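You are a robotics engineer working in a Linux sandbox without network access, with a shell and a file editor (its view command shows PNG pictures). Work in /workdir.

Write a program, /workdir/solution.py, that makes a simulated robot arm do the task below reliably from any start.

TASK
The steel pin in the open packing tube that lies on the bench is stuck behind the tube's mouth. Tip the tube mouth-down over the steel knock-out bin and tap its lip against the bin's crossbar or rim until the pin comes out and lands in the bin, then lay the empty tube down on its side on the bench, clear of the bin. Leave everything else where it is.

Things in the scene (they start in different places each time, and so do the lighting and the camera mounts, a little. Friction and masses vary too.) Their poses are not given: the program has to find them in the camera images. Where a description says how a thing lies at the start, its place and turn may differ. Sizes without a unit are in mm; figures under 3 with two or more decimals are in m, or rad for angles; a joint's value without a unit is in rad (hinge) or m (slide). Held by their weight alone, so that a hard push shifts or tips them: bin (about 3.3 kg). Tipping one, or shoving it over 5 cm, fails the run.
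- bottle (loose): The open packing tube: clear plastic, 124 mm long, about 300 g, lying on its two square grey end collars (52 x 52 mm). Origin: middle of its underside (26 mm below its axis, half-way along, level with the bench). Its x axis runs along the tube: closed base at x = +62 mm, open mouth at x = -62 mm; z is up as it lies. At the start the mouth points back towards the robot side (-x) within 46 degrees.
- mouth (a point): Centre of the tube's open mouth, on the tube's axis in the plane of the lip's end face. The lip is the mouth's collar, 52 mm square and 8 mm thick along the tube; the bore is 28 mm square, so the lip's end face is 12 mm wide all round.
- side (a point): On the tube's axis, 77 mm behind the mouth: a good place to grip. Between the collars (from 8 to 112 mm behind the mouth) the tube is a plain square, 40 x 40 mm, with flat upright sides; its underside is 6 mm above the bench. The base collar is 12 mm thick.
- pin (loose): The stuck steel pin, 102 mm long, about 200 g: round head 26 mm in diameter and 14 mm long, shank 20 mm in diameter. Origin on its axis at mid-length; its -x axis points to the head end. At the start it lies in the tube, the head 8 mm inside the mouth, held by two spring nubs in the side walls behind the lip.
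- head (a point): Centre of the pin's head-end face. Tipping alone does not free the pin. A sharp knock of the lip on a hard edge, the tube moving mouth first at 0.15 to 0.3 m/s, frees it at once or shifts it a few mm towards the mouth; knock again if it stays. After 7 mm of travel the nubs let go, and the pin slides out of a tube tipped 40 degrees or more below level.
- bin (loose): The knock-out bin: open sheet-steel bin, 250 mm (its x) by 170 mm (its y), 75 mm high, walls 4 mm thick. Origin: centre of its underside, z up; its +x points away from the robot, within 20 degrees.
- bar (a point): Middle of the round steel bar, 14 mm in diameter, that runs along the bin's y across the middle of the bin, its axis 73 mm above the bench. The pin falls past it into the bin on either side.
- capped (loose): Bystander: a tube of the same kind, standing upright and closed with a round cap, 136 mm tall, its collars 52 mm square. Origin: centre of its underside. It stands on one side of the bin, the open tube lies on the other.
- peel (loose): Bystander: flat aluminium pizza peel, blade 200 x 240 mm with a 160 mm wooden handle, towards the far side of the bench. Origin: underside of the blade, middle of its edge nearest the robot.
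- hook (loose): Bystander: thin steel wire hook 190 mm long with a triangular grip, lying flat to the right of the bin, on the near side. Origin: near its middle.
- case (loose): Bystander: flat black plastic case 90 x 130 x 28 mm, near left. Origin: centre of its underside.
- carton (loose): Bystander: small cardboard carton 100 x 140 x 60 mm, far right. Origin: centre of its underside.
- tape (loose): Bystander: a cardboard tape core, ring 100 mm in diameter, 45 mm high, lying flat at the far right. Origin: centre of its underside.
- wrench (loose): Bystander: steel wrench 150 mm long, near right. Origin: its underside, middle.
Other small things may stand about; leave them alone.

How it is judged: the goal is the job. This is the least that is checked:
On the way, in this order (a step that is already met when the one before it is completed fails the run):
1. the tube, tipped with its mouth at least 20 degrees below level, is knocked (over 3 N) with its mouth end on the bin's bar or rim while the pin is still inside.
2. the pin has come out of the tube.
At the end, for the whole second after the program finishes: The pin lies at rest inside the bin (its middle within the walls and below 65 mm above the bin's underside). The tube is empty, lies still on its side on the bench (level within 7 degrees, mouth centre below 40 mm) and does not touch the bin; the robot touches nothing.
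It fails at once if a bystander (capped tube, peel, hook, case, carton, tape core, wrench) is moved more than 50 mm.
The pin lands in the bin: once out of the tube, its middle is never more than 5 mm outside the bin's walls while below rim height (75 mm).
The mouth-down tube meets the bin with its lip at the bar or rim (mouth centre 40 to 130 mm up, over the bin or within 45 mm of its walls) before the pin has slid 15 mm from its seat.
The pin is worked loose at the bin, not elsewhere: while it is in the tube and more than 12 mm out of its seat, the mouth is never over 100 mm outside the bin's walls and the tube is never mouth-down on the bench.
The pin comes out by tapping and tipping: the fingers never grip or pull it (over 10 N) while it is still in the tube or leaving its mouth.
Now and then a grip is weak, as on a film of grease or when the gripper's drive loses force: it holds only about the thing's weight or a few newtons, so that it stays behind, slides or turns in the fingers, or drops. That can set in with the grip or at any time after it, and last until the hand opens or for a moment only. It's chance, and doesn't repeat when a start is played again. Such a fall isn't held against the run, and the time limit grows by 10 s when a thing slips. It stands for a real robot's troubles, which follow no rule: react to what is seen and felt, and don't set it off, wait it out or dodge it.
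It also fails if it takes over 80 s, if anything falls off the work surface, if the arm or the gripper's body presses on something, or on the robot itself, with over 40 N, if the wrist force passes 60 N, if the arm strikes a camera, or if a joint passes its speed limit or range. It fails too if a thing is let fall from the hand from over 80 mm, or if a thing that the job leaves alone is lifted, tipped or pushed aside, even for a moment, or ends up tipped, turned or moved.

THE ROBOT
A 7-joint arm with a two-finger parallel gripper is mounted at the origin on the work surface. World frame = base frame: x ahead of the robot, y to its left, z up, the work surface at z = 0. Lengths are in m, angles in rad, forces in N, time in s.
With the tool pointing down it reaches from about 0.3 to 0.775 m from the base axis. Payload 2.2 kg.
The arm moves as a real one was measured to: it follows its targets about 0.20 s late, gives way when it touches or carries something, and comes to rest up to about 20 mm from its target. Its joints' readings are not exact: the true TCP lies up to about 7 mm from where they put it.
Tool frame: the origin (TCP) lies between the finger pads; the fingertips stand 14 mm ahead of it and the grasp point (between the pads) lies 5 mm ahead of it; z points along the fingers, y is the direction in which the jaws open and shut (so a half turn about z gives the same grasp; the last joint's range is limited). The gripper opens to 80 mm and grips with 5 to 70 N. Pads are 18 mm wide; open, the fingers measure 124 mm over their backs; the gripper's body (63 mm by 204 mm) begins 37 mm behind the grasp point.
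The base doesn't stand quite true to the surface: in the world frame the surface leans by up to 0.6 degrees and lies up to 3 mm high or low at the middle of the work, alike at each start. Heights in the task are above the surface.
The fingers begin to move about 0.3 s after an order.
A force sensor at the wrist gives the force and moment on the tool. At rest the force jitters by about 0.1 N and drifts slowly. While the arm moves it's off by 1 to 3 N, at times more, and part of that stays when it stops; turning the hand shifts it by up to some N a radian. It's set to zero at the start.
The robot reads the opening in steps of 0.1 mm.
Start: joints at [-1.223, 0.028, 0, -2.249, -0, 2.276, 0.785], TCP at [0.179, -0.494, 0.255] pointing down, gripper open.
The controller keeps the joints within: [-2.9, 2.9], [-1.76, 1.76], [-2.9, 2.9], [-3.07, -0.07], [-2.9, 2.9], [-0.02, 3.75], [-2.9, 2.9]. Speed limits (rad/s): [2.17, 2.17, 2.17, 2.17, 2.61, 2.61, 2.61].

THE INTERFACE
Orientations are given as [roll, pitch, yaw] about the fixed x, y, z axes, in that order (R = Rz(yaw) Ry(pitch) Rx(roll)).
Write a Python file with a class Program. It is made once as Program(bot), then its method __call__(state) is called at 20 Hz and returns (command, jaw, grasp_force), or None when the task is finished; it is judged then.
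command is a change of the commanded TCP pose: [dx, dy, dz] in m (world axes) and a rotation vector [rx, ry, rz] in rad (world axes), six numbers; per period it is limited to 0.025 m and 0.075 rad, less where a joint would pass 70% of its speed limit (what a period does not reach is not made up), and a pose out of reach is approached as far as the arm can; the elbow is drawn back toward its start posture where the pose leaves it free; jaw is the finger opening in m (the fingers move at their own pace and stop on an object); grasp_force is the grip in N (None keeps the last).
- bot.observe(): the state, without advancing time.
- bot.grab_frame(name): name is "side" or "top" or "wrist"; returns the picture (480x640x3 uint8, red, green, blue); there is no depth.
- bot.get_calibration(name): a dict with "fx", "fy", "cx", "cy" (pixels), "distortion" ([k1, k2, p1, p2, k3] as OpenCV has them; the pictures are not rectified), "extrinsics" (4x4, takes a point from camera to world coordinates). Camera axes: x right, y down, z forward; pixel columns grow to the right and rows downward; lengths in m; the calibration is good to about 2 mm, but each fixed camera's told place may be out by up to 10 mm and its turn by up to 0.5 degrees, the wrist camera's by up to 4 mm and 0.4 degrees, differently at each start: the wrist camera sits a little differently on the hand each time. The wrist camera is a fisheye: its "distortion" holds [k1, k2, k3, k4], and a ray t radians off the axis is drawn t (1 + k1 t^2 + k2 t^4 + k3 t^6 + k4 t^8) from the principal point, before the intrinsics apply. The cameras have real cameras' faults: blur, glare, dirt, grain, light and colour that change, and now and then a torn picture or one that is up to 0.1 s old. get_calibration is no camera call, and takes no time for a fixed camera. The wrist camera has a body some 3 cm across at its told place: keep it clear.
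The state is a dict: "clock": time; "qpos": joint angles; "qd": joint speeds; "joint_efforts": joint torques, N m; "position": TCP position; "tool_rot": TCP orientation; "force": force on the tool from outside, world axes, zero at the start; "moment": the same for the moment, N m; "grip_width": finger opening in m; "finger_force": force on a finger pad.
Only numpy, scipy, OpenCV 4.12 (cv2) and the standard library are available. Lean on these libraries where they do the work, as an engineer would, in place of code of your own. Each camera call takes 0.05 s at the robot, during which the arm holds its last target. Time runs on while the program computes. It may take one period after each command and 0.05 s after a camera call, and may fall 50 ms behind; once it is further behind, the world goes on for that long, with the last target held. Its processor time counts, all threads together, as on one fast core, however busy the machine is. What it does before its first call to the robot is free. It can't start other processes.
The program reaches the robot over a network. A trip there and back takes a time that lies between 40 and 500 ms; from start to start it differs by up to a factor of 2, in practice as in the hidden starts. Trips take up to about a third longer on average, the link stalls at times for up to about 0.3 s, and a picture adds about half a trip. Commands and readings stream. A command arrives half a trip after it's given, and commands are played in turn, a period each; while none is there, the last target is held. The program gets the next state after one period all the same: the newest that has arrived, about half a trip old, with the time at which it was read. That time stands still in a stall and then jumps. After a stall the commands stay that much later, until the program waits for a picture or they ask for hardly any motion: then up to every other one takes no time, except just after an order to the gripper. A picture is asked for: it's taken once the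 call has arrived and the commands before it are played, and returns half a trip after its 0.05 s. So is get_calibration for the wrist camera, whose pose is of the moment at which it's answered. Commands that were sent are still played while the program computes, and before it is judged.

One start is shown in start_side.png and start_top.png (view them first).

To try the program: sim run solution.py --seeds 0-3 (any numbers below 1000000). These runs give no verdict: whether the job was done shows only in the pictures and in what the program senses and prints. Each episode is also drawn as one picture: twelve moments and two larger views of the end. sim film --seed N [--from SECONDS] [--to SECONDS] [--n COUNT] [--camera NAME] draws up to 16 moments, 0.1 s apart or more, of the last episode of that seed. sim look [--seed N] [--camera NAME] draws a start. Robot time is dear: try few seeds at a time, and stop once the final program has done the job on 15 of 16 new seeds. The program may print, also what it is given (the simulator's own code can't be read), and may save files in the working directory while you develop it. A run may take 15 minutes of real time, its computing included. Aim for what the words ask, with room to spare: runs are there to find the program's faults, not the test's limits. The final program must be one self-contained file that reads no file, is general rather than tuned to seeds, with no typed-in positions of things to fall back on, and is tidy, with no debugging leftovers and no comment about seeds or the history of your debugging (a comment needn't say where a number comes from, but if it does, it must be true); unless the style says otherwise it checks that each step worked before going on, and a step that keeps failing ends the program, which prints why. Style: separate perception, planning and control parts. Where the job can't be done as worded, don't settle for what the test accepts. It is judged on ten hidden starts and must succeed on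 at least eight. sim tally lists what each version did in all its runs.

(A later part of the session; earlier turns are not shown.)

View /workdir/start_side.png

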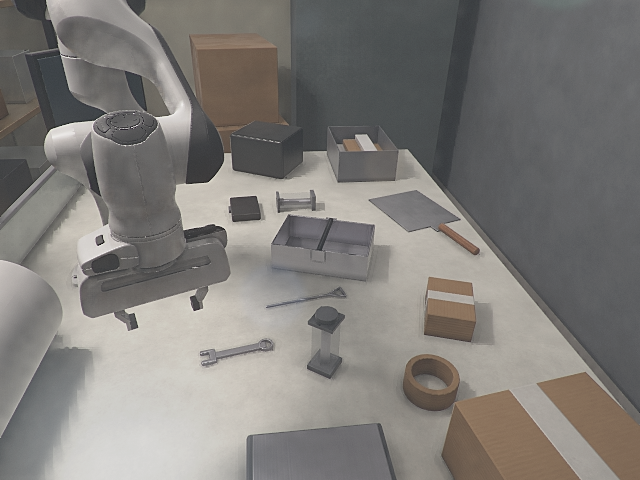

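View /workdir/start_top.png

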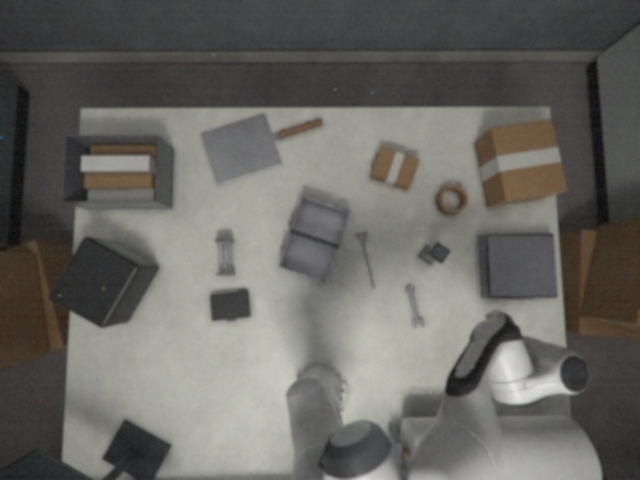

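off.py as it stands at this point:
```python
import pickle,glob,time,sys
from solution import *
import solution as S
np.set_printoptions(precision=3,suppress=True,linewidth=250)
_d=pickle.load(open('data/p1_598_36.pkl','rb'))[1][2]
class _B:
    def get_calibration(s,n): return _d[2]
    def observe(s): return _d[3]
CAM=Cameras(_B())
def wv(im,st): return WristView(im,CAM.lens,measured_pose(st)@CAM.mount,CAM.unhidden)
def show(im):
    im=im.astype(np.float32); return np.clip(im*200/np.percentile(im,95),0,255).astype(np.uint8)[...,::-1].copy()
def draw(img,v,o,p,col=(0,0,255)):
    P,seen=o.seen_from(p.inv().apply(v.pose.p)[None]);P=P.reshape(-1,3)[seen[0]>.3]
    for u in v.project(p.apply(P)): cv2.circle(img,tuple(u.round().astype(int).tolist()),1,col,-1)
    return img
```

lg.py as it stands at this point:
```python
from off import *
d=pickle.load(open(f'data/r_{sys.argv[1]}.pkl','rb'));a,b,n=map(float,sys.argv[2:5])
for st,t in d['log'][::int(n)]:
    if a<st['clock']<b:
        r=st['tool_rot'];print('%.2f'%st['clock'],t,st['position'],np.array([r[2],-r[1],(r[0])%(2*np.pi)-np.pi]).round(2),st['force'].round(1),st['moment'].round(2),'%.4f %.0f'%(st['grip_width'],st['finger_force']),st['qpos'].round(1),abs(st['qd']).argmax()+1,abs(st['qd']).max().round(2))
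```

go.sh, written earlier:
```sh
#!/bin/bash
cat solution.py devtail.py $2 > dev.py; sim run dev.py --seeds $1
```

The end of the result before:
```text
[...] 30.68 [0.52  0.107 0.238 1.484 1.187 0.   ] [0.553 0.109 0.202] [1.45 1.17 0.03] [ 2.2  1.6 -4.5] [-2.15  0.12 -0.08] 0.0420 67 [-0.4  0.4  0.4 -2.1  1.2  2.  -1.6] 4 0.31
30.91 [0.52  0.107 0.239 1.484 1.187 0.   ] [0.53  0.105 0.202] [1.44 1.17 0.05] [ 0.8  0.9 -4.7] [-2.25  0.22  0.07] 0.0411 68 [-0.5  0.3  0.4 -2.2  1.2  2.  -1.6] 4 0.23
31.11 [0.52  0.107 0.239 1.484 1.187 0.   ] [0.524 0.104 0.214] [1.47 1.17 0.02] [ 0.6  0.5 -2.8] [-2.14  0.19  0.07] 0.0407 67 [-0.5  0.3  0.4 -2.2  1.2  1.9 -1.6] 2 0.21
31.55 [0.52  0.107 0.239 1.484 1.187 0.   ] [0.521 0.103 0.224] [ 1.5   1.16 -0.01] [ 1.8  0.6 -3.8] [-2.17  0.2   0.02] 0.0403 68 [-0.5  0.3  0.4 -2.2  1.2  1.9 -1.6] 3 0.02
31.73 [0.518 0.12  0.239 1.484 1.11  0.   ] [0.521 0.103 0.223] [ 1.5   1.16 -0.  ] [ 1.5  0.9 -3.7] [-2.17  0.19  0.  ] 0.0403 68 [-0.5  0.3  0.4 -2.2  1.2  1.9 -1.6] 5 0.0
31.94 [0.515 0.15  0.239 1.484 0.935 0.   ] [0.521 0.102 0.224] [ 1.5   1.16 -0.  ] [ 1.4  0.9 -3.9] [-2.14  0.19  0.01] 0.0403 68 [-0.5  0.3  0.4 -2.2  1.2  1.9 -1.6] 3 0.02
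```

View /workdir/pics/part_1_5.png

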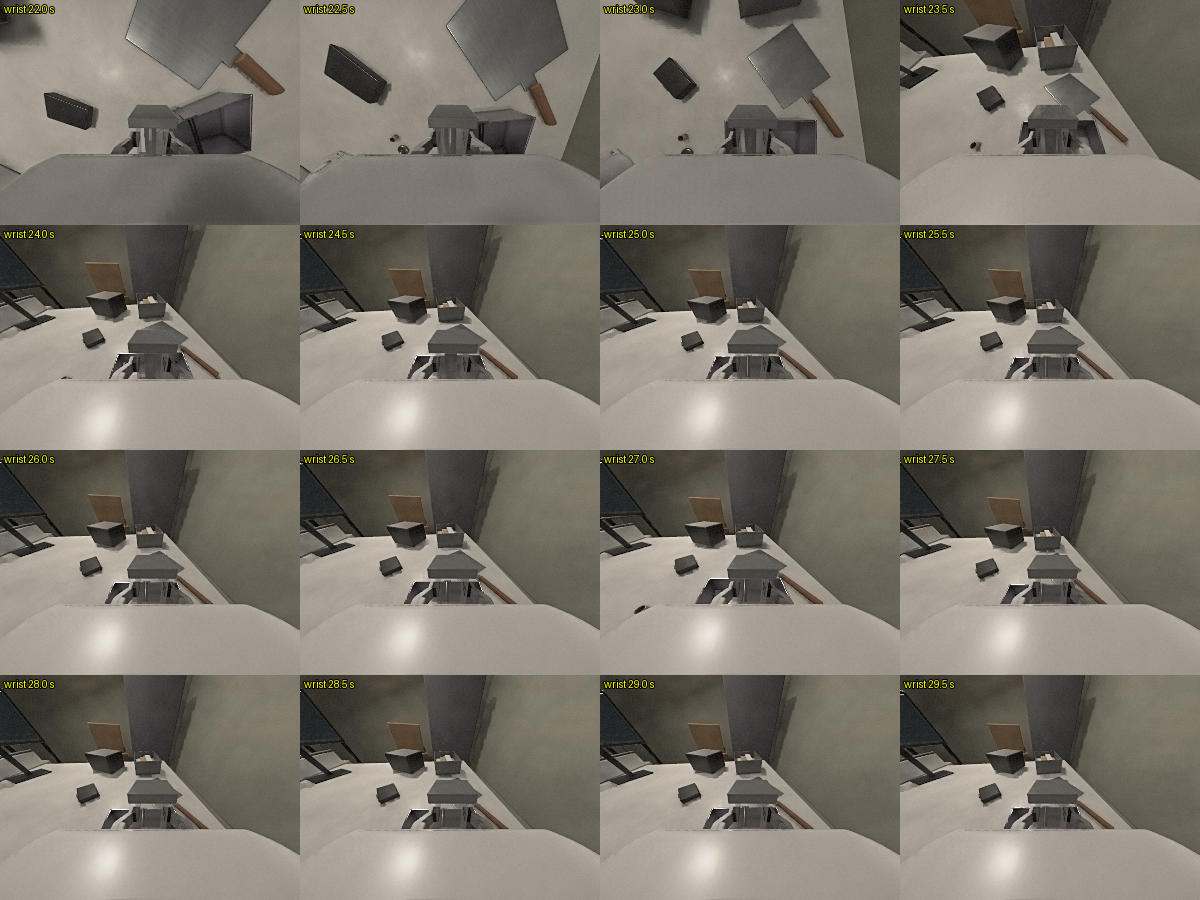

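```bash
cd /workdir; cat > sp.py <<'E'
from off import *
import os
L=np.array([2.17]*4+[2.61]*3)
for f in sorted(glob.glob('data/r_*'),key=os.path.getmtime)[-int(sys.argv[1]):]:
    d=pickle.load(open(f,'rb'));q=np.array([s['qd'] for s,t in d['log']])/L;Q=np.array([s['qpos'] for s,t in d['log']]);c=np.array([s['clock'] for s,t in d['log']])
    lo=np.array([-2.9,-1.76,-2.9,-3.07,-2.9,-.02,-2.9]);hi=np.array([2.9,1.76,2.9,-.07,2.9,3.75,2.9])
    print(f,abs(q).max(0).round(2),c[abs(q).argmax(0)].round(1),'margin %.2f'%np.minimum(Q-lo,hi-Q).min())
E
python3 sp.py 3; sim film --seed 5 --from 23.1 --to 24.6 --n 16 --camera wrist; python3 -c "
import cv2;i=cv2.imread('pics/part_2_5.png');import numpy as np
t=[cv2.resize(i[r*225+80:r*225+170,c*300+90:c*300+220],None,fx=3.4,fy=3.4,interpolation=cv2.INTER_CUBIC) for r in range(4) for c in range(4)]
cv2.imwrite('m.png',np.vstack([np.hstack(t[k:k+4]) for k in range(0,16,4)]))"
```

View /workdir/m.png

```text
data/r_597_-51.pkl [0.25 0.24 0.18 0.19 0.38 0.2  0.4 ] [ 2.6 21.3 26.5  3.2 26.4 26.3  6.9] margin 0.63
data/r_564_120.pkl [0.35 0.25 0.18 0.27 0.67 0.34 0.68] [33.2 16.6 33.3 42.7 33.1 32.4 33.1] margin 0.45
data/r_508_48.pkl [0.34 0.38 0.17 0.44 0.63 0.5  0.7 ] [40.5  7.2 54.5 51.4 70.2 51.4 40.4] margin 0.44
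picture: /workdir/pics/part_2_5.png
```

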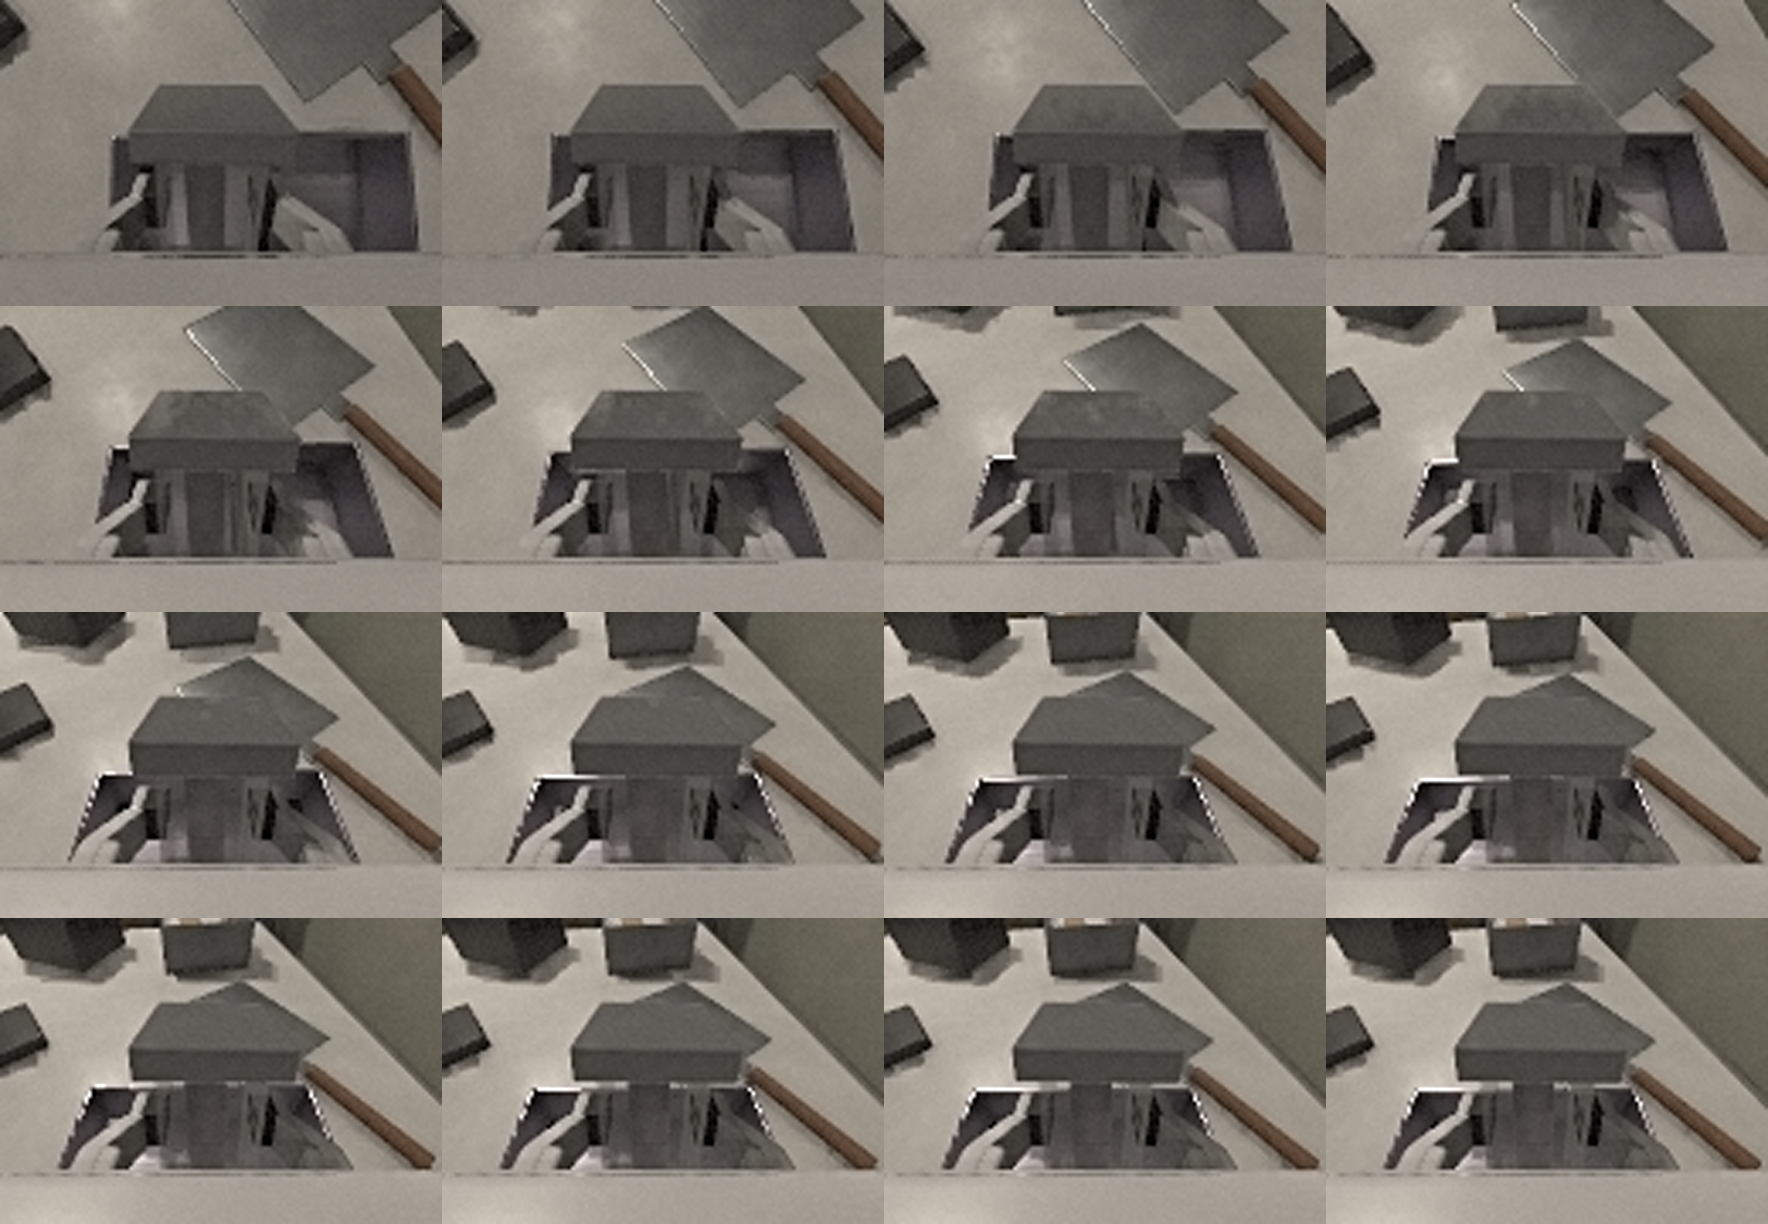

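```bash
cd /workdir; cat > crop.py <<'E'
import cv2,sys,numpy as np
i=cv2.imread(sys.argv[1])
t=[]
for r in range(4):
  for c in range(4):
    a=cv2.resize(i[r*225+80:r*225+170,c*300+90:c*300+220],None,fx=3.4,fy=3.4,interpolation=cv2.INTER_CUBIC);a[:14,:90]=i[r*225:r*225+14,c*300:c*300+90];t.append(a)
cv2.imwrite('m.png',np.vstack([np.hstack(t[k:k+4]) for k in range(0,16,4)]))
E
sim film --seed 5 --from 25.5 --to 48 --n 16 --camera wrist; python3 crop.py pics/part_3_5.png;  sim film --seed 5 --from 40 --to 55 --n 4 --camera top
```

View /workdir/m.png

View /workdir/pics/part_4_5.png

```text
picture: /workdir/pics/part_3_5.png
picture: /workdir/pics/part_4_5.png
```

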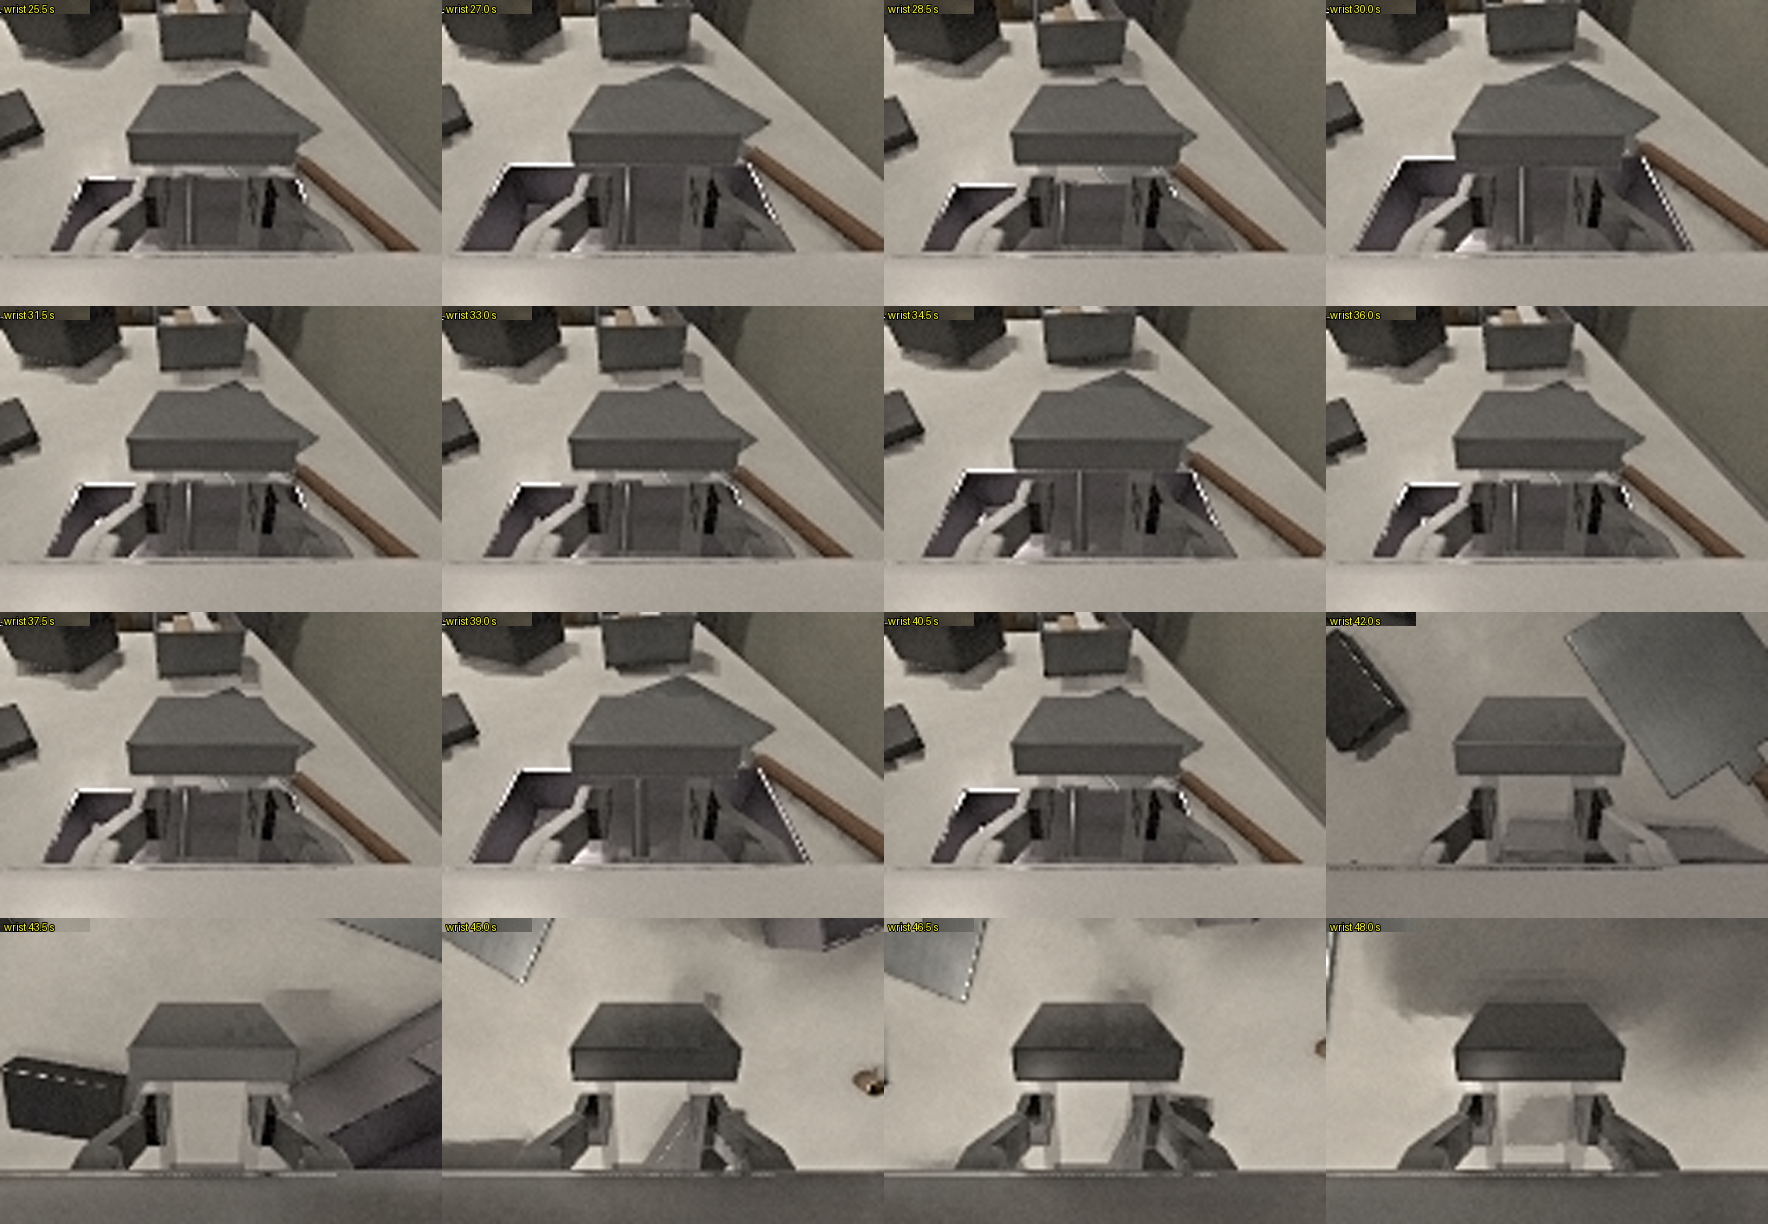

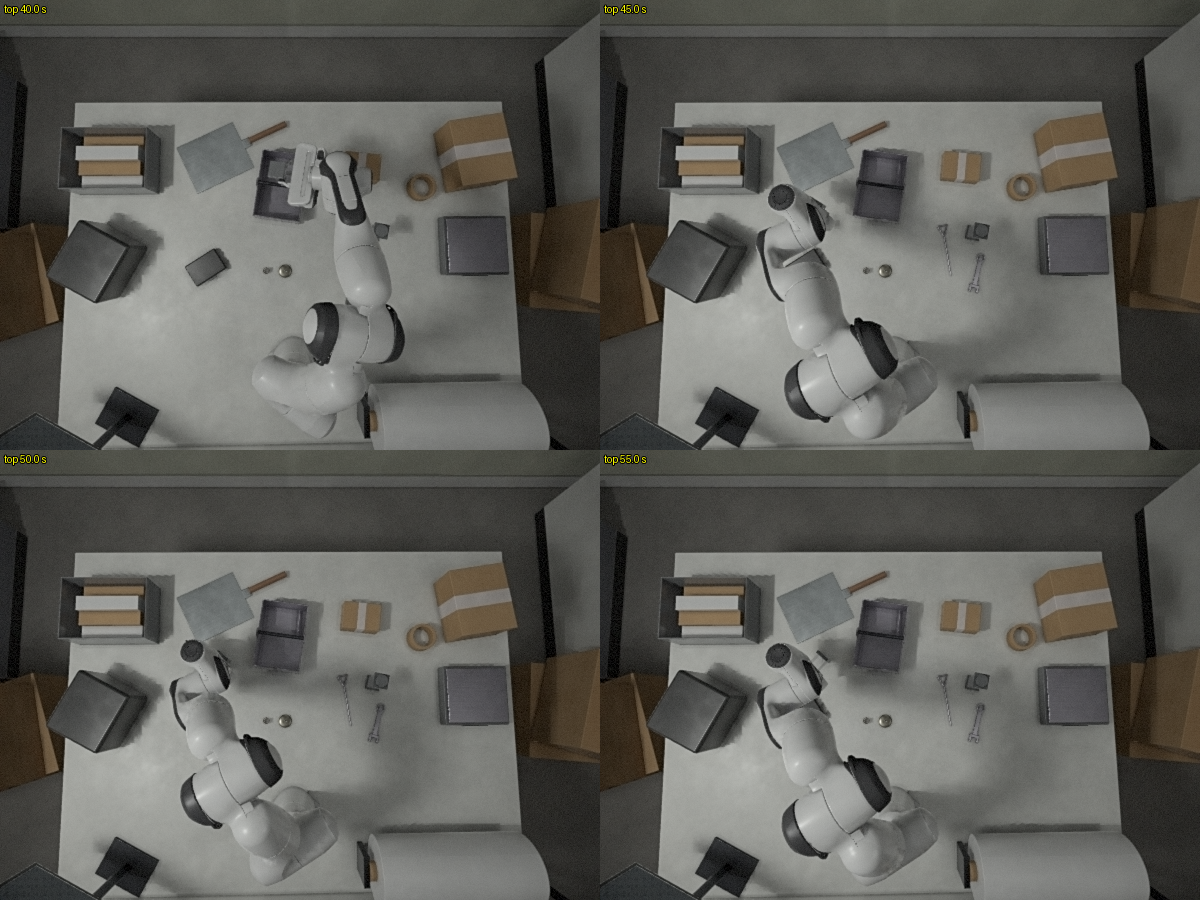

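```bash
cd /workdir; sim film --seed 5 --from 24.3 --to 25.8 --n 16 --camera wrist; python3 crop.py pics/part_5_5.png; echo '
def FAULT(s, st, c):
    return None if st["clock"] > 29 else c' > f_stop.py; ./go.sh 5 f_stop.py; python3 lg.py 639_30 11.4 27 3
```

View /workdir/m.png

```text
picture: /workdir/pics/part_5_5.png
seed 5: ran (30.96 s, 1.62 s of it while the program computed)
  peaks (forces smoothed over 0.04 s; joint_speed as a share of its limit): {'wrist_N': 20.27, 'joint_speed': 0.52}
  printed:
      6.1 s: bin 0.68 [0.639 0.03  0.001]
      6.1 s: spot 0.73 [0.527 0.274 0.015]
      9.9 s: inspect 0.68 [0.52  0.273 0.024]
     11.5 s: closer 0.68 [0.518 0.274 0.025]
     19.2 s: grip 0.57 [-0.012  0.     0.007] -2
     24.7 s: grip 0.53 [-0.012  0.     0.008] -1
     27.0 s: grip 0.56 [-0.012  0.     0.009] 0
     27.3 s: knock 1: 53 N, load down by 0.2 N
     29.3 s: grip 0.57 [-0.012  0.     0.009] 0
    tag 639_30
seed 5 drawn, picture: /workdir/pics/film_13_5.png
1 run
11.72 [ 0.509  0.284  0.105 -0.749  0.     0.   ] [0.502 0.281 0.105] [-0.74 -0.01 -0.02] [ 0.  -0.1  0.1] [ 0.05 -0.06 -0.01] 0.0660 0 [ 0.4  0.4  0.1 -2.1 -0.1  2.5  2.1] 3 0.0
11.87 [ 0.519  0.274  0.089 -0.747  0.     0.   ] [0.502 0.281 0.105] [-0.74 -0.01 -0.02] [-0.1 -0.2  0.1] [ 0.04 -0.04  0.  ] 0.0660 0 [ 0.4  0.4  0.1 -2.1 -0.1  2.5  2.1] 3 0.0
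12.03 [ 0.524  0.269  0.071 -0.746  0.     0.   ] [0.502 0.28  0.105] [-0.74 -0.   -0.02] [-0.1 -0.  -0.1] [ 0.05 -0.04  0.  ] 0.0660 0 [ 0.4  0.4  0.1 -2.1 -0.1  2.5  2.1] 3 0.0
12.18 [ 0.524  0.269  0.05  -0.746  0.     0.   ] [0.503 0.279 0.104] [-0.74 -0.   -0.02] [ 0.1 -0.   0.7] [ 0.09 -0.01  0.  ] 0.0660 0 [ 0.4  0.4  0.1 -2.1 -0.1  2.5  2.1] 3 0.06
12.31 [ 0.524  0.269  0.042 -0.746  0.     0.   ] [0.507 0.273 0.1  ] [-0.75  0.   -0.02] [-0.7  1.1  0.7] [ 0.08 -0.01  0.  ] 0.0660 0 [ 0.4  0.4  0.1 -2.1 -0.1  2.5  2.1] 2 0.13
12.47 [ 0.524  0.269  0.042 -0.746  0.     0.   ] [0.514 0.263 0.085] [-0.76  0.   -0.02] [1.4 0.2 0.7] [ 0.03 -0.09 -0.01] 0.0660 0 [ 0.4  0.5  0.1 -2.1 -0.1  2.6  2.1] 2 0.29
12.61 [ 0.524  0.269  0.042 -0.746  0.     0.   ] [0.515 0.261 0.066] [-0.76  0.   -0.02] [-0.5  0.1 -0. ] [ 0.05 -0.05  0.01] 0.0660 0 [ 0.4  0.5  0.1 -2.1 -0.1  2.6  2.1] 2 0.34
13.06 [ 0.526  0.27   0.035 -0.746  0.     0.   ] [0.52  0.265 0.061] [-0.75  0.01 -0.  ] [-2.7 -0.7 10.5] [0.16 0.35 0.06] 0.0660 5 [ 0.4  0.5  0.1 -2.1 -0.1  2.6  2.1] 1 0.02
13.21 [ 0.529  0.273  0.019 -0.746  0.     0.   ] [0.52  0.265 0.061] [-0.75  0.01 -0.  ] [-2.7 -0.8 10.2] [0.15 0.33 0.04] 0.0660 5 [ 0.4  0.5  0.1 -2.1 -0.1  2.6  2.1] 3 0.01
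13.35 [ 0.529  0.273  0.017 -0.746  0.     0.   ] [0.52  0.265 0.061] [-0.75  0.01 -0.  ] [-2.6 -0.8 10.3] [0.16 0.35 0.04] 0.0660 5 [ 0.4  0.5  0.1 -2.1 -0.1  2.6  2.1] 1 0.0
13.49 [ 0.529  0.273  0.017 -0.746  0.     0.   ] [0.52  0.266 0.06 ] [-0.75  0.01 -0.  ] [-3.1 -0.6 14.1] [0.37 0.37 0.07] 0.0660 7 [ 0.4  0.6  0.1 -2.1 -0.1  2.6  2.1] 6 0.06
13.64 [ 0.529  0.273  0.017 -0.746  0.     0.   ] [0.525 0.272 0.059] [-0.75  0.01  0.02] [-0.9  2.8 16.7] [ 1.03 -0.27  0.06] 0.0660 8 [ 0.4  0.6  0.1 -2.1 -0.1  2.6  2.1] 4 0.16
14.07 [ 0.529  0.273  0.017 -0.746  0.     0.   ] [0.524 0.267 0.02 ] [-0.75  0.01 -0.01] [ 0.1  0.5 -0.4] [ 0.25 -0.2  -0.01] 0.0660 1 [ 0.4  0.7  0.1 -2.  -0.1  2.7  2.1] 2 0.11
14.23 [ 0.529  0.274  0.022 -0.746  0.     0.   ] [0.524 0.267 0.018] [-0.75  0.   -0.01] [0.2 0.1 0.2] [ 0.08 -0.05  0.  ] 0.0660 0 [ 0.4  0.7  0.1 -2.  -0.1  2.7  2.1] 4 0.0
14.38 [ 0.53   0.275  0.035 -0.746  0.     0.   ] [0.524 0.267 0.018] [-0.75  0.   -0.01] [ 0.1  0.  -0.2] [ 0.08 -0.03 -0.  ] 0.0660 0 [ 0.4  0.7  0.1 -2.  -0.1  2.7  2.1] 5 0.01
14.52 [ 0.53   0.275  0.036 -0.746  0.     0.   ] [0.524 0.267 0.018] [-0.75  0.   -0.01] [-0.1  0.1  0. ] [ 0.08 -0.05  0.01] 0.0660 0 [ 0.4  0.7  0.1 -2.  -0.1  2.7  2.1] 5 0.02
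14.68 [ 0.53   0.275  0.036 -0.746  0.     0.   ] [0.525 0.267 0.018] [-0.75  0.   -0.01] [-0.1 -0.5  0.4] [ 0.03 -0.02 -0.  ] 0.0660 0 [ 0.4  0.7  0.  -2.  -0.1  2.7  2.1] 4 0.03
14.83 [ 0.53   0.275  0.036 -0.746  0.     0.   ] [0.527 0.27  0.023] [-0.75  0.01 -0.  ] [ 0.1 -0.6  0.5] [ 0.06 -0.03  0.  ] 0.0660 0 [ 0.4  0.7  0.  -2.  -0.1  2.7  2.1] 2 0.07
15.26 [ 0.527  0.274  0.039 -0.746  0.     0.   ] [0.53  0.272 0.031] [-0.75  0.01  0.  ] [-0.6 -0.2 -0.2] [0.04 0.01 0.01] 0.0660 0 [ 0.4  0.6  0.  -2.  -0.1  2.7  2.1] 5 0.01
15.41 [ 0.524  0.272  0.042 -0.746  0.     0.   ] [0.53  0.272 0.031] [-0.75  0.01  0.  ] [-0.3 -0.3 -0.2] [0.03 0.01 0.01] 0.0660 0 [ 0.4  0.6  0.  -2.  -0.1  2.7  2.1] 3 0.0
15.56 [ 0.524  0.272  0.042 -0.746  0.     0.   ] [0.53  0.272 0.031] [-0.75  0.01  0.  ] [-0.4 -0.1 -0.2] [0.04 0.02 0.01] 0.0660 0 [ 0.4  0.6  0.  -2.  -0.1  2.7  2.1] 1 0.0
15.68 [ 0.524  0.272  0.042 -0.746  0.     0.   ] [0.53  0.272 0.031] [-0.75  0.01  0.  ] [-0.3 -0.3 -0.3] [0.03 0.01 0.01] 0.0660 0 [ 0.4  0.6  0.  -2.  -0.1  2.7  2.1] 5 0.01
15.86 [ 0.524  0.272  0.042 -0.746  0.     0.   ] [0.53  0.272 0.032] [-0.75  0.01  0.  ] [ 0.2 -0.3 -0.2] [ 0.07 -0.    0.01] 0.0660 0 [ 0.4  0.6  0.  -2.  -0.1  2.7  2.1] 2 0.04
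16.36 [ 0.524  0.272  0.042 -0.746  0.     0.   ] [0.528 0.271 0.035] [-0.75  0.01  0.  ] [ 0.1 -0.4 -0.2] [ 0.01 -0.02 -0.  ] 0.0660 0 [ 0.4  0.6  0.  -2.  -0.1  2.7  2.1] 1 0.01
16.51 [ 0.524  0.272  0.042 -0.746  0.     0.   ] [0.528 0.271 0.035] [-0.75  0.01  0.  ] [ 0.3 -0.4 -0.1] [ 0.01 -0.02 -0.01] 0.0660 0 [ 0.4  0.6  0.  -2.  -0.1  2.7  2.1] 3 0.0
16.66 [ 0.524  0.272  0.042 -0.746  0.     0.   ] [0.528 0.271 0.035] [-0.75  0.01  0.  ] [ 0.2 -0.4 -0.1] [ 0.03 -0.02 -0.01] 0.0660 0 [ 0.4  0.6  0.  -2.  -0.1  2.7  2.1] 5 0.01
16.82 [ 0.524  0.272  0.042 -0.746  0.     0.   ] [0.528 0.271 0.035] [-0.75  0.01  0.  ] [ 0.1 -0.5 -0. ] [ 0.02 -0.02 -0.02] 0.0638 0 [ 0.4  0.6  0.  -2.  -0.1  2.7  2.1] 5 0.01
16.97 [ 0.524  0.272  0.042 -0.746  0.     0.   ] [0.528 0.271 0.035] [-0.75  0.01  0.  ] [ 1.   0.2 -0.6] [ 0.13 -0.18 -0.03] 0.0503 0 [ 0.4  0.6  0.  -2.  -0.1  2.7  2.1] 5 0.01
17.42 [ 0.524  0.272  0.042 -0.746  0.     0.   ] [0.528 0.271 0.035] [-0.75  0.01  0.  ] [ 0.  -0.1 -0.1] [ 0.11 -0.08  0.  ] 0.0396 70 [ 0.4  0.6  0.  -2.  -0.1  2.7  2.1] 5 0.01
17.56 [ 0.524  0.272  0.052 -0.746  0.     0.   ] [0.528 0.271 0.035] [-0.75  0.01  0.  ] [ 0.2 -0.  -0.2] [ 0.11 -0.09  0.  ] 0.0396 70 [ 0.4  0.6  0.  -2.  -0.1  2.7  2.1] 1 0.0
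17.72 [ 0.524  0.272  0.08  -0.746  0.     0.   ] [0.528 0.271 0.035] [-0.75  0.01  0.  ] [ 0.3 -0.  -0.3] [ 0.12 -0.09  0.  ] 0.0396 70 [ 0.4  0.6  0.  -2.  -0.1  2.7  2.1] 7 0.0
17.87 [ 0.524  0.271  0.104 -0.746  0.     0.   ] [0.528 0.271 0.035] [-0.75  0.01  0.  ] [ 0.2  0.  -0.4] [ 0.12 -0.1   0.  ] 0.0396 70 [ 0.4  0.6  0.  -2.  -0.1  2.7  2.1] 5 0.01
18.01 [ 0.524  0.27   0.133 -0.746  0.     0.   ] [0.528 0.271 0.036] [-0.75  0.01  0.  ] [ 0.2 -0.3 -5.8] [-0.03 -0.11 -0.01] 0.0396 70 [ 0.4  0.6  0.  -2.  -0.1  2.7  2.1] 6 0.1
18.17 [ 0.524  0.269  0.15  -0.746  0.     0.   ] [0.528 0.27  0.046] [-0.75  0.01 -0.01] [-0.4 -0.5 -5.8] [-0.02 -0.05  0.01] 0.0396 70 [ 0.4  0.6  0.  -2.  -0.1  2.6  2.1] 6 0.28
18.32 [ 0.524  0.269  0.151 -0.746  0.     0.   ] [0.531 0.271 0.071] [-0.75  0.01 -0.01] [-1.5  0.3 -5.3] [ 0.   -0.13  0.01] 0.0396 70 [ 0.4  0.6  0.  -2.  -0.1  2.6  2. ] 2 0.4
18.46 [ 0.524  0.269  0.151 -0.746  0.     0.   ] [0.532 0.27  0.1  ] [-0.75  0.01 -0.01] [ 1.2 -0.3 -4.2] [ 0.03 -0.12 -0.  ] 0.0396 70 [ 0.4  0.5  0.  -2.  -0.   2.5  2. ] 2 0.43
18.62 [ 0.524  0.269  0.151 -0.746  0.     0.   ] [0.532 0.269 0.129] [-0.75  0.01 -0.01] [-0.2  0.3 -2.6] [ 0.01 -0.08  0.01] 0.0396 70 [ 0.4  0.4  0.  -2.  -0.   2.5  2. ] 2 0.31
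19.32 [ 0.525  0.269  0.151 -0.74   0.     0.   ] [0.525 0.265 0.137] [-0.75  0.01 -0.02] [-0.2 -0.3 -5. ] [ 0.02 -0.1   0.  ] 0.0396 70 [ 0.4  0.4  0.  -2.1 -0.   2.5  2. ] 5 0.0
19.46 [ 0.525  0.267  0.151 -0.709  0.     0.   ] [0.525 0.265 0.137] [-0.75  0.01 -0.02] [-0.  -0.3 -5. ] [ 0.01 -0.1  -0.  ] 0.0396 70 [ 0.4  0.4  0.  -2.1 -0.   2.5  2. ] 7 0.0
19.62 [ 0.527  0.264  0.151 -0.655  0.     0.   ] [0.525 0.265 0.137] [-0.75  0.01 -0.02] [-0.1 -0.1 -4.9] [ 0.02 -0.11 -0.  ] 0.0396 70 [ 0.4  0.4  0.  -2.1 -0.   2.5  2. ] 7 0.01
19.75 [ 0.529  0.26   0.151 -0.579  0.     0.   ] [0.525 0.265 0.137] [-0.75  0.01 -0.02] [ 0.3 -0.3 -4.7] [ 0.03 -0.11 -0.01] 0.0396 70 [ 0.4  0.4  0.  -2.1 -0.   2.5  2. ] 7 0.06
19.92 [ 0.531  0.254  0.152 -0.485  0.     0.   ] [0.525 0.264 0.137] [-0.73  0.01 -0.02] [ 0.4 -0.6 -5.2] [ 0.01 -0.11 -0.01] 0.0396 70 [ 0.4  0.4  0.  -2.1 -0.   2.5  2. ] 7 0.23
20.04 [ 0.534  0.248  0.152 -0.376  0.     0.   ] [0.526 0.263 0.137] [-0.69  0.01 -0.02] [-0.1 -0.5 -5. ] [ 0.03 -0.09 -0.01] 0.0396 70 [ 0.4  0.4  0.  -2.1 -0.   2.5  2. ] 7 0.36
20.21 [ 0.538  0.241  0.153 -0.253  0.     0.   ] [0.527 0.26  0.137] [-0.62  0.01 -0.02] [-0.1 -0.2 -5.3] [ 0.05 -0.08 -0.  ] 0.0396 70 [ 0.4  0.4  0.  -2.1 -0.   2.5  1.9] 7 0.54
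20.37 [ 0.541  0.233  0.154 -0.119  0.     0.   ] [0.53  0.254 0.137] [-0.54  0.01 -0.02] [ 0.2 -0.3 -5. ] [ 0.03 -0.1   0.  ] 0.0396 70 [ 0.4  0.4  0.  -2.1 -0.   2.5  1.8] 7 0.62
20.52 [0.545 0.225 0.154 0.022 0.    0.   ] [0.533 0.248 0.137] [-0.45  0.01 -0.02] [ 0.5  0.5 -5. ] [ 0.03 -0.12 -0.01] 0.0396 70 [ 0.4  0.4  0.  -2.1 -0.   2.5  1.7] 7 0.77
20.67 [0.549 0.217 0.155 0.169 0.    0.   ] [0.536 0.241 0.137] [-0.33  0.   -0.02] [-0.6 -1.3 -5.4] [ 0.04 -0.11  0.02] 0.0396 70 [ 0.4  0.4  0.  -2.1 -0.   2.5  1.6] 7 0.88
20.82 [0.553 0.209 0.156 0.319 0.    0.   ] [0.539 0.234 0.137] [-0.21 -0.   -0.01] [-0.9 -1.7 -7. ] [ 0.   -0.12  0.01] 0.0396 70 [ 0.4  0.4  0.  -2.1 -0.   2.5  1.4] 7 0.97
20.97 [0.557 0.2   0.156 0.468 0.    0.   ] [0.542 0.227 0.137] [-0.08 -0.01 -0.01] [ 0.  -1.  -4.1] [ 0.02 -0.1   0.02] 0.0396 70 [ 0.3  0.4  0.1 -2.1 -0.   2.5  1.3] 7 1.03
21.10 [0.561 0.192 0.157 0.615 0.    0.   ] [0.546 0.22  0.138] [ 0.05 -0.01 -0.  ] [ 0.2 -0.  -3.4] [ 0.04 -0.11  0.01] 0.0396 70 [ 0.3  0.4  0.1 -2.1 -0.   2.5  1.1] 7 1.06
21.27 [0.564 0.184 0.158 0.757 0.    0.   ] [0.55  0.21  0.139] [ 0.21 -0.01  0.  ] [ 0.5  0.3 -3.7] [ 0.01 -0.11  0.02] 0.0396 70 [ 0.3  0.4  0.1 -2.1 -0.   2.5  1. ] 7 1.08
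21.39 [0.568 0.176 0.158 0.891 0.    0.   ] [0.552 0.203 0.139] [ 0.34 -0.01  0.01] [ 1.9  0.2 -3.7] [ 0.01 -0.1   0.02] 0.0396 70 [ 0.3  0.4  0.1 -2.1 -0.1  2.5  0.8] 7 1.08
21.57 [0.571 0.169 0.159 1.015 0.    0.   ] [0.556 0.193 0.14 ] [ 0.51 -0.01  0.01] [-1.3  0.1 -3.9] [-0.01 -0.1   0.04] 0.0396 70 [ 0.2  0.4  0.1 -2.1 -0.1  2.5  0.6] 7 1.06
21.70 [0.574 0.163 0.159 1.126 0.    0.   ] [0.559 0.186 0.14 ] [ 0.64 -0.    0.01] [-0.4 -1.6 -5. ] [-0.02 -0.09  0.05] 0.0396 70 [ 0.2  0.4  0.1 -2.1 -0.1  2.5  0.5] 7 1.04
21.87 [0.577 0.157 0.16  1.221 0.    0.   ] [0.562 0.177 0.141] [0.79 0.   0.01] [ 0.9 -1.1 -4.8] [-0.04 -0.08  0.05] 0.0396 70 [ 0.2  0.4  0.1 -2.1 -0.1  2.5  0.3] 7 0.98
22.02 [0.58  0.151 0.161 1.298 0.019 0.   ] [0.566 0.17  0.142] [0.92 0.   0.01] [ 0.1 -1.8 -4.3] [-0.04 -0.07  0.05] 0.0396 70 [ 0.1  0.4  0.1 -2.1 -0.1  2.5  0.2] 7 0.9
22.17 [0.584 0.142 0.164 1.354 0.08  0.   ] [0.568 0.163 0.143] [1.04 0.01 0.01] [ 0.8 -1.  -5.3] [-0.02 -0.09  0.04] 0.0396 70 [ 0.1  0.4  0.1 -2.1 -0.1  2.5  0.1] 7 0.81
22.30 [0.589 0.131 0.168 1.387 0.175 0.   ] [0.571 0.158 0.144] [1.13 0.01 0.01] [ 0.5 -0.2 -4.9] [-0.03 -0.06  0.03] 0.0396 70 [ 0.1  0.4  0.2 -2.1 -0.1  2.4 -0. ] 7 0.72
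22.46 [0.595 0.118 0.173 1.395 0.296 0.   ] [0.573 0.152 0.145] [1.23 0.01 0.01] [ 0.2 -0.6 -5. ] [ 0.01 -0.04  0.05] 0.0396 70 [ 0.1  0.4  0.2 -2.1 -0.1  2.4 -0.1] 7 0.67
22.62 [0.602 0.104 0.179 1.395 0.434 0.   ] [0.576 0.144 0.146] [1.31 0.04 0.02] [-0.5 -0.6 -4.9] [-0.09  0.02  0.06] 0.0396 70 [ 0.1  0.4  0.2 -2.1 -0.   2.4 -0.3] 7 0.91
22.77 [0.609 0.09  0.186 1.395 0.582 0.   ] [0.582 0.135 0.15 ] [1.35 0.12 0.03] [ 0.6 -0.4 -4.9] [-0.26 -0.01  0.04] 0.0396 70 [ 0.   0.4  0.2 -2.1  0.1  2.5 -0.4] 7 1.12
22.91 [0.616 0.075 0.192 1.395 0.731 0.   ] [0.589 0.123 0.154] [1.37 0.22 0.04] [-0.8 -0.5 -4.8] [-0.6   0.    0.07] 0.0396 70 [-0.1  0.4  0.2 -2.1  0.2  2.5 -0.6] 7 1.22
23.07 [0.622 0.06  0.198 1.395 0.874 0.   ] [0.596 0.107 0.162] [1.37 0.36 0.04] [ 1.  -0.7 -6.8] [-0.93  0.12  0.07] 0.0396 70 [-0.2  0.4  0.3 -2.1  0.4  2.5 -0.8] 7 1.27
23.21 [0.628 0.048 0.204 1.395 1.002 0.   ] [0.6   0.091 0.169] [1.37 0.48 0.03] [-1.  -0.8 -4.5] [-1.25  0.1   0.02] 0.0396 70 [-0.3  0.4  0.4 -2.1  0.6  2.5 -1. ] 7 1.2
23.36 [0.633 0.037 0.208 1.395 1.106 0.   ] [0.601 0.075 0.176] [1.36 0.62 0.03] [-0.3 -2.5 -5.1] [-1.57  0.26  0.07] 0.0396 70 [-0.4  0.4  0.4 -2.1  0.7  2.4 -1.1] 7 0.99
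23.52 [0.637 0.03  0.211 1.395 1.18  0.   ] [0.605 0.059 0.183] [1.36 0.76 0.04] [-1.  -0.5 -5.1] [-1.86  0.29  0.06] 0.0396 70 [-0.5  0.4  0.4 -2.   0.8  2.3 -1.3] 7 0.74
23.67 [0.638 0.026 0.213 1.395 1.215 0.   ] [0.611 0.046 0.188] [1.35 0.89 0.04] [-1.7 -1.7 -7.6] [-2.09  0.34  0.07] 0.0396 70 [-0.5  0.5  0.4 -2.   0.9  2.2 -1.4] 6 0.6
23.81 [0.638 0.026 0.213 1.395 1.216 0.   ] [0.616 0.036 0.192] [1.35 0.99 0.05] [-0.1 -2.5 -7.7] [-2.26  0.38  0.06] 0.0396 70 [-0.6  0.5  0.5 -1.9  1.   2.1 -1.4] 6 0.51
23.94 [0.638 0.026 0.213 1.395 1.216 0.   ] [0.621 0.028 0.194] [1.34 1.07 0.05] [-0.6 -2.7 -6.1] [-2.37  0.38  0.03] 0.0396 70 [-0.6  0.5  0.5 -1.9  1.   2.1 -1.5] 6 0.38
24.10 [0.638 0.026 0.213 1.395 1.216 0.   ] [0.626 0.022 0.196] [1.34 1.14 0.05] [ 0.2 -2.7 -6.2] [-2.44  0.41  0.04] 0.0396 70 [-0.6  0.6  0.5 -1.9  1.   2.  -1.5] 6 0.18
24.82 [0.638 0.026 0.213 1.395 1.216 0.   ] [0.633 0.023 0.201] [1.37 1.17 0.03] [ 0.4 -1.8 -4.3] [-2.07  0.32  0.04] 0.0396 70 [-0.6  0.6  0.5 -1.9  1.   2.  -1.5] 1 0.01
24.98 [0.638 0.026 0.2   1.395 1.216 0.   ] [0.633 0.023 0.201] [1.36 1.17 0.03] [ 0.2 -1.9 -4.3] [-2.07  0.32  0.04] 0.0396 70 [-0.7  0.6  0.5 -1.9  1.   2.  -1.5] 6 0.0
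25.12 [0.638 0.026 0.161 1.395 1.216 0.   ] [0.633 0.023 0.201] [1.36 1.17 0.03] [ 0.3 -1.7 -4.2] [-2.07  0.33  0.05] 0.0396 70 [-0.7  0.6  0.5 -1.9  1.   2.  -1.5] 7 0.0
25.27 [0.638 0.026 0.135 1.395 1.216 0.   ] [0.633 0.023 0.201] [1.36 1.17 0.03] [ 0.2 -1.9 -4.2] [-2.07  0.33  0.04] 0.0396 70 [-0.7  0.6  0.5 -1.9  1.   2.  -1.5] 3 0.0
25.43 [0.638 0.026 0.155 1.395 1.216 0.   ] [0.632 0.023 0.199] [1.36 1.17 0.03] [ 0.6 -1.2 -2.3] [-1.86  0.29 -0.02] 0.0396 70 [-0.7  0.6  0.5 -1.9  1.   2.  -1.5] 2 0.12
25.57 [0.638 0.026 0.184 1.395 1.216 0.   ] [0.629 0.025 0.178] [1.36 1.18 0.04] [ 0.8 -0.6 -2.5] [-1.88  0.3   0.03] 0.0396 70 [-0.7  0.6  0.5 -1.9  1.   2.  -1.5] 2 0.39
25.69 [0.638 0.026 0.213 1.395 1.216 0.   ] [0.628 0.025 0.159] [1.35 1.21 0.05] [-2.3  0.9 19.6] [3.22 0.02 0.64] 0.0396 70 [-0.7  0.7  0.5 -1.8  1.   2.  -1.6] 6 0.33
25.88 [0.638 0.026 0.213 1.395 1.216 0.   ] [0.632 0.027 0.16 ] [1.35 1.23 0.05] [-0.7 -0.7  0.3] [-1.14  0.34  0.22] 0.0396 70 [-0.7  0.7  0.5 -1.8  1.   2.  -1.6] 4 0.02
26.02 [0.638 0.026 0.213 1.395 1.216 0.   ] [0.634 0.025 0.163] [1.37 1.23 0.03] [-0.2 -1.8 -4.7] [-2.2   0.37  0.06] 0.0396 70 [-0.7  0.7  0.5 -1.8  1.   2.  -1.6] 2 0.1
26.16 [0.638 0.026 0.213 1.395 1.216 0.   ] [0.638 0.024 0.178] [ 1.4   1.22 -0.  ] [-1.9 -1.2 -3.6] [-2.13  0.38  0.05] 0.0396 70 [-0.7  0.7  0.5 -1.8  1.   2.  -1.5] 2 0.26
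26.32 [0.638 0.026 0.213 1.395 1.216 0.   ] [0.643 0.023 0.199] [ 1.42  1.21 -0.04] [ 0.5 -1.2 -2.4] [-1.95  0.33  0.01] 0.0396 70 [-0.7  0.6  0.5 -1.8  1.   2.  -1.5] 2 0.16
26.44 [0.638 0.026 0.213 1.395 1.216 0.   ] [0.643 0.023 0.204] [ 1.43  1.2  -0.04] [ 0.5 -1.6 -3.9] [-1.98  0.34  0.02] 0.0396 70 [-0.7  0.6  0.5 -1.8  1.   2.  -1.5] 2 0.03
```

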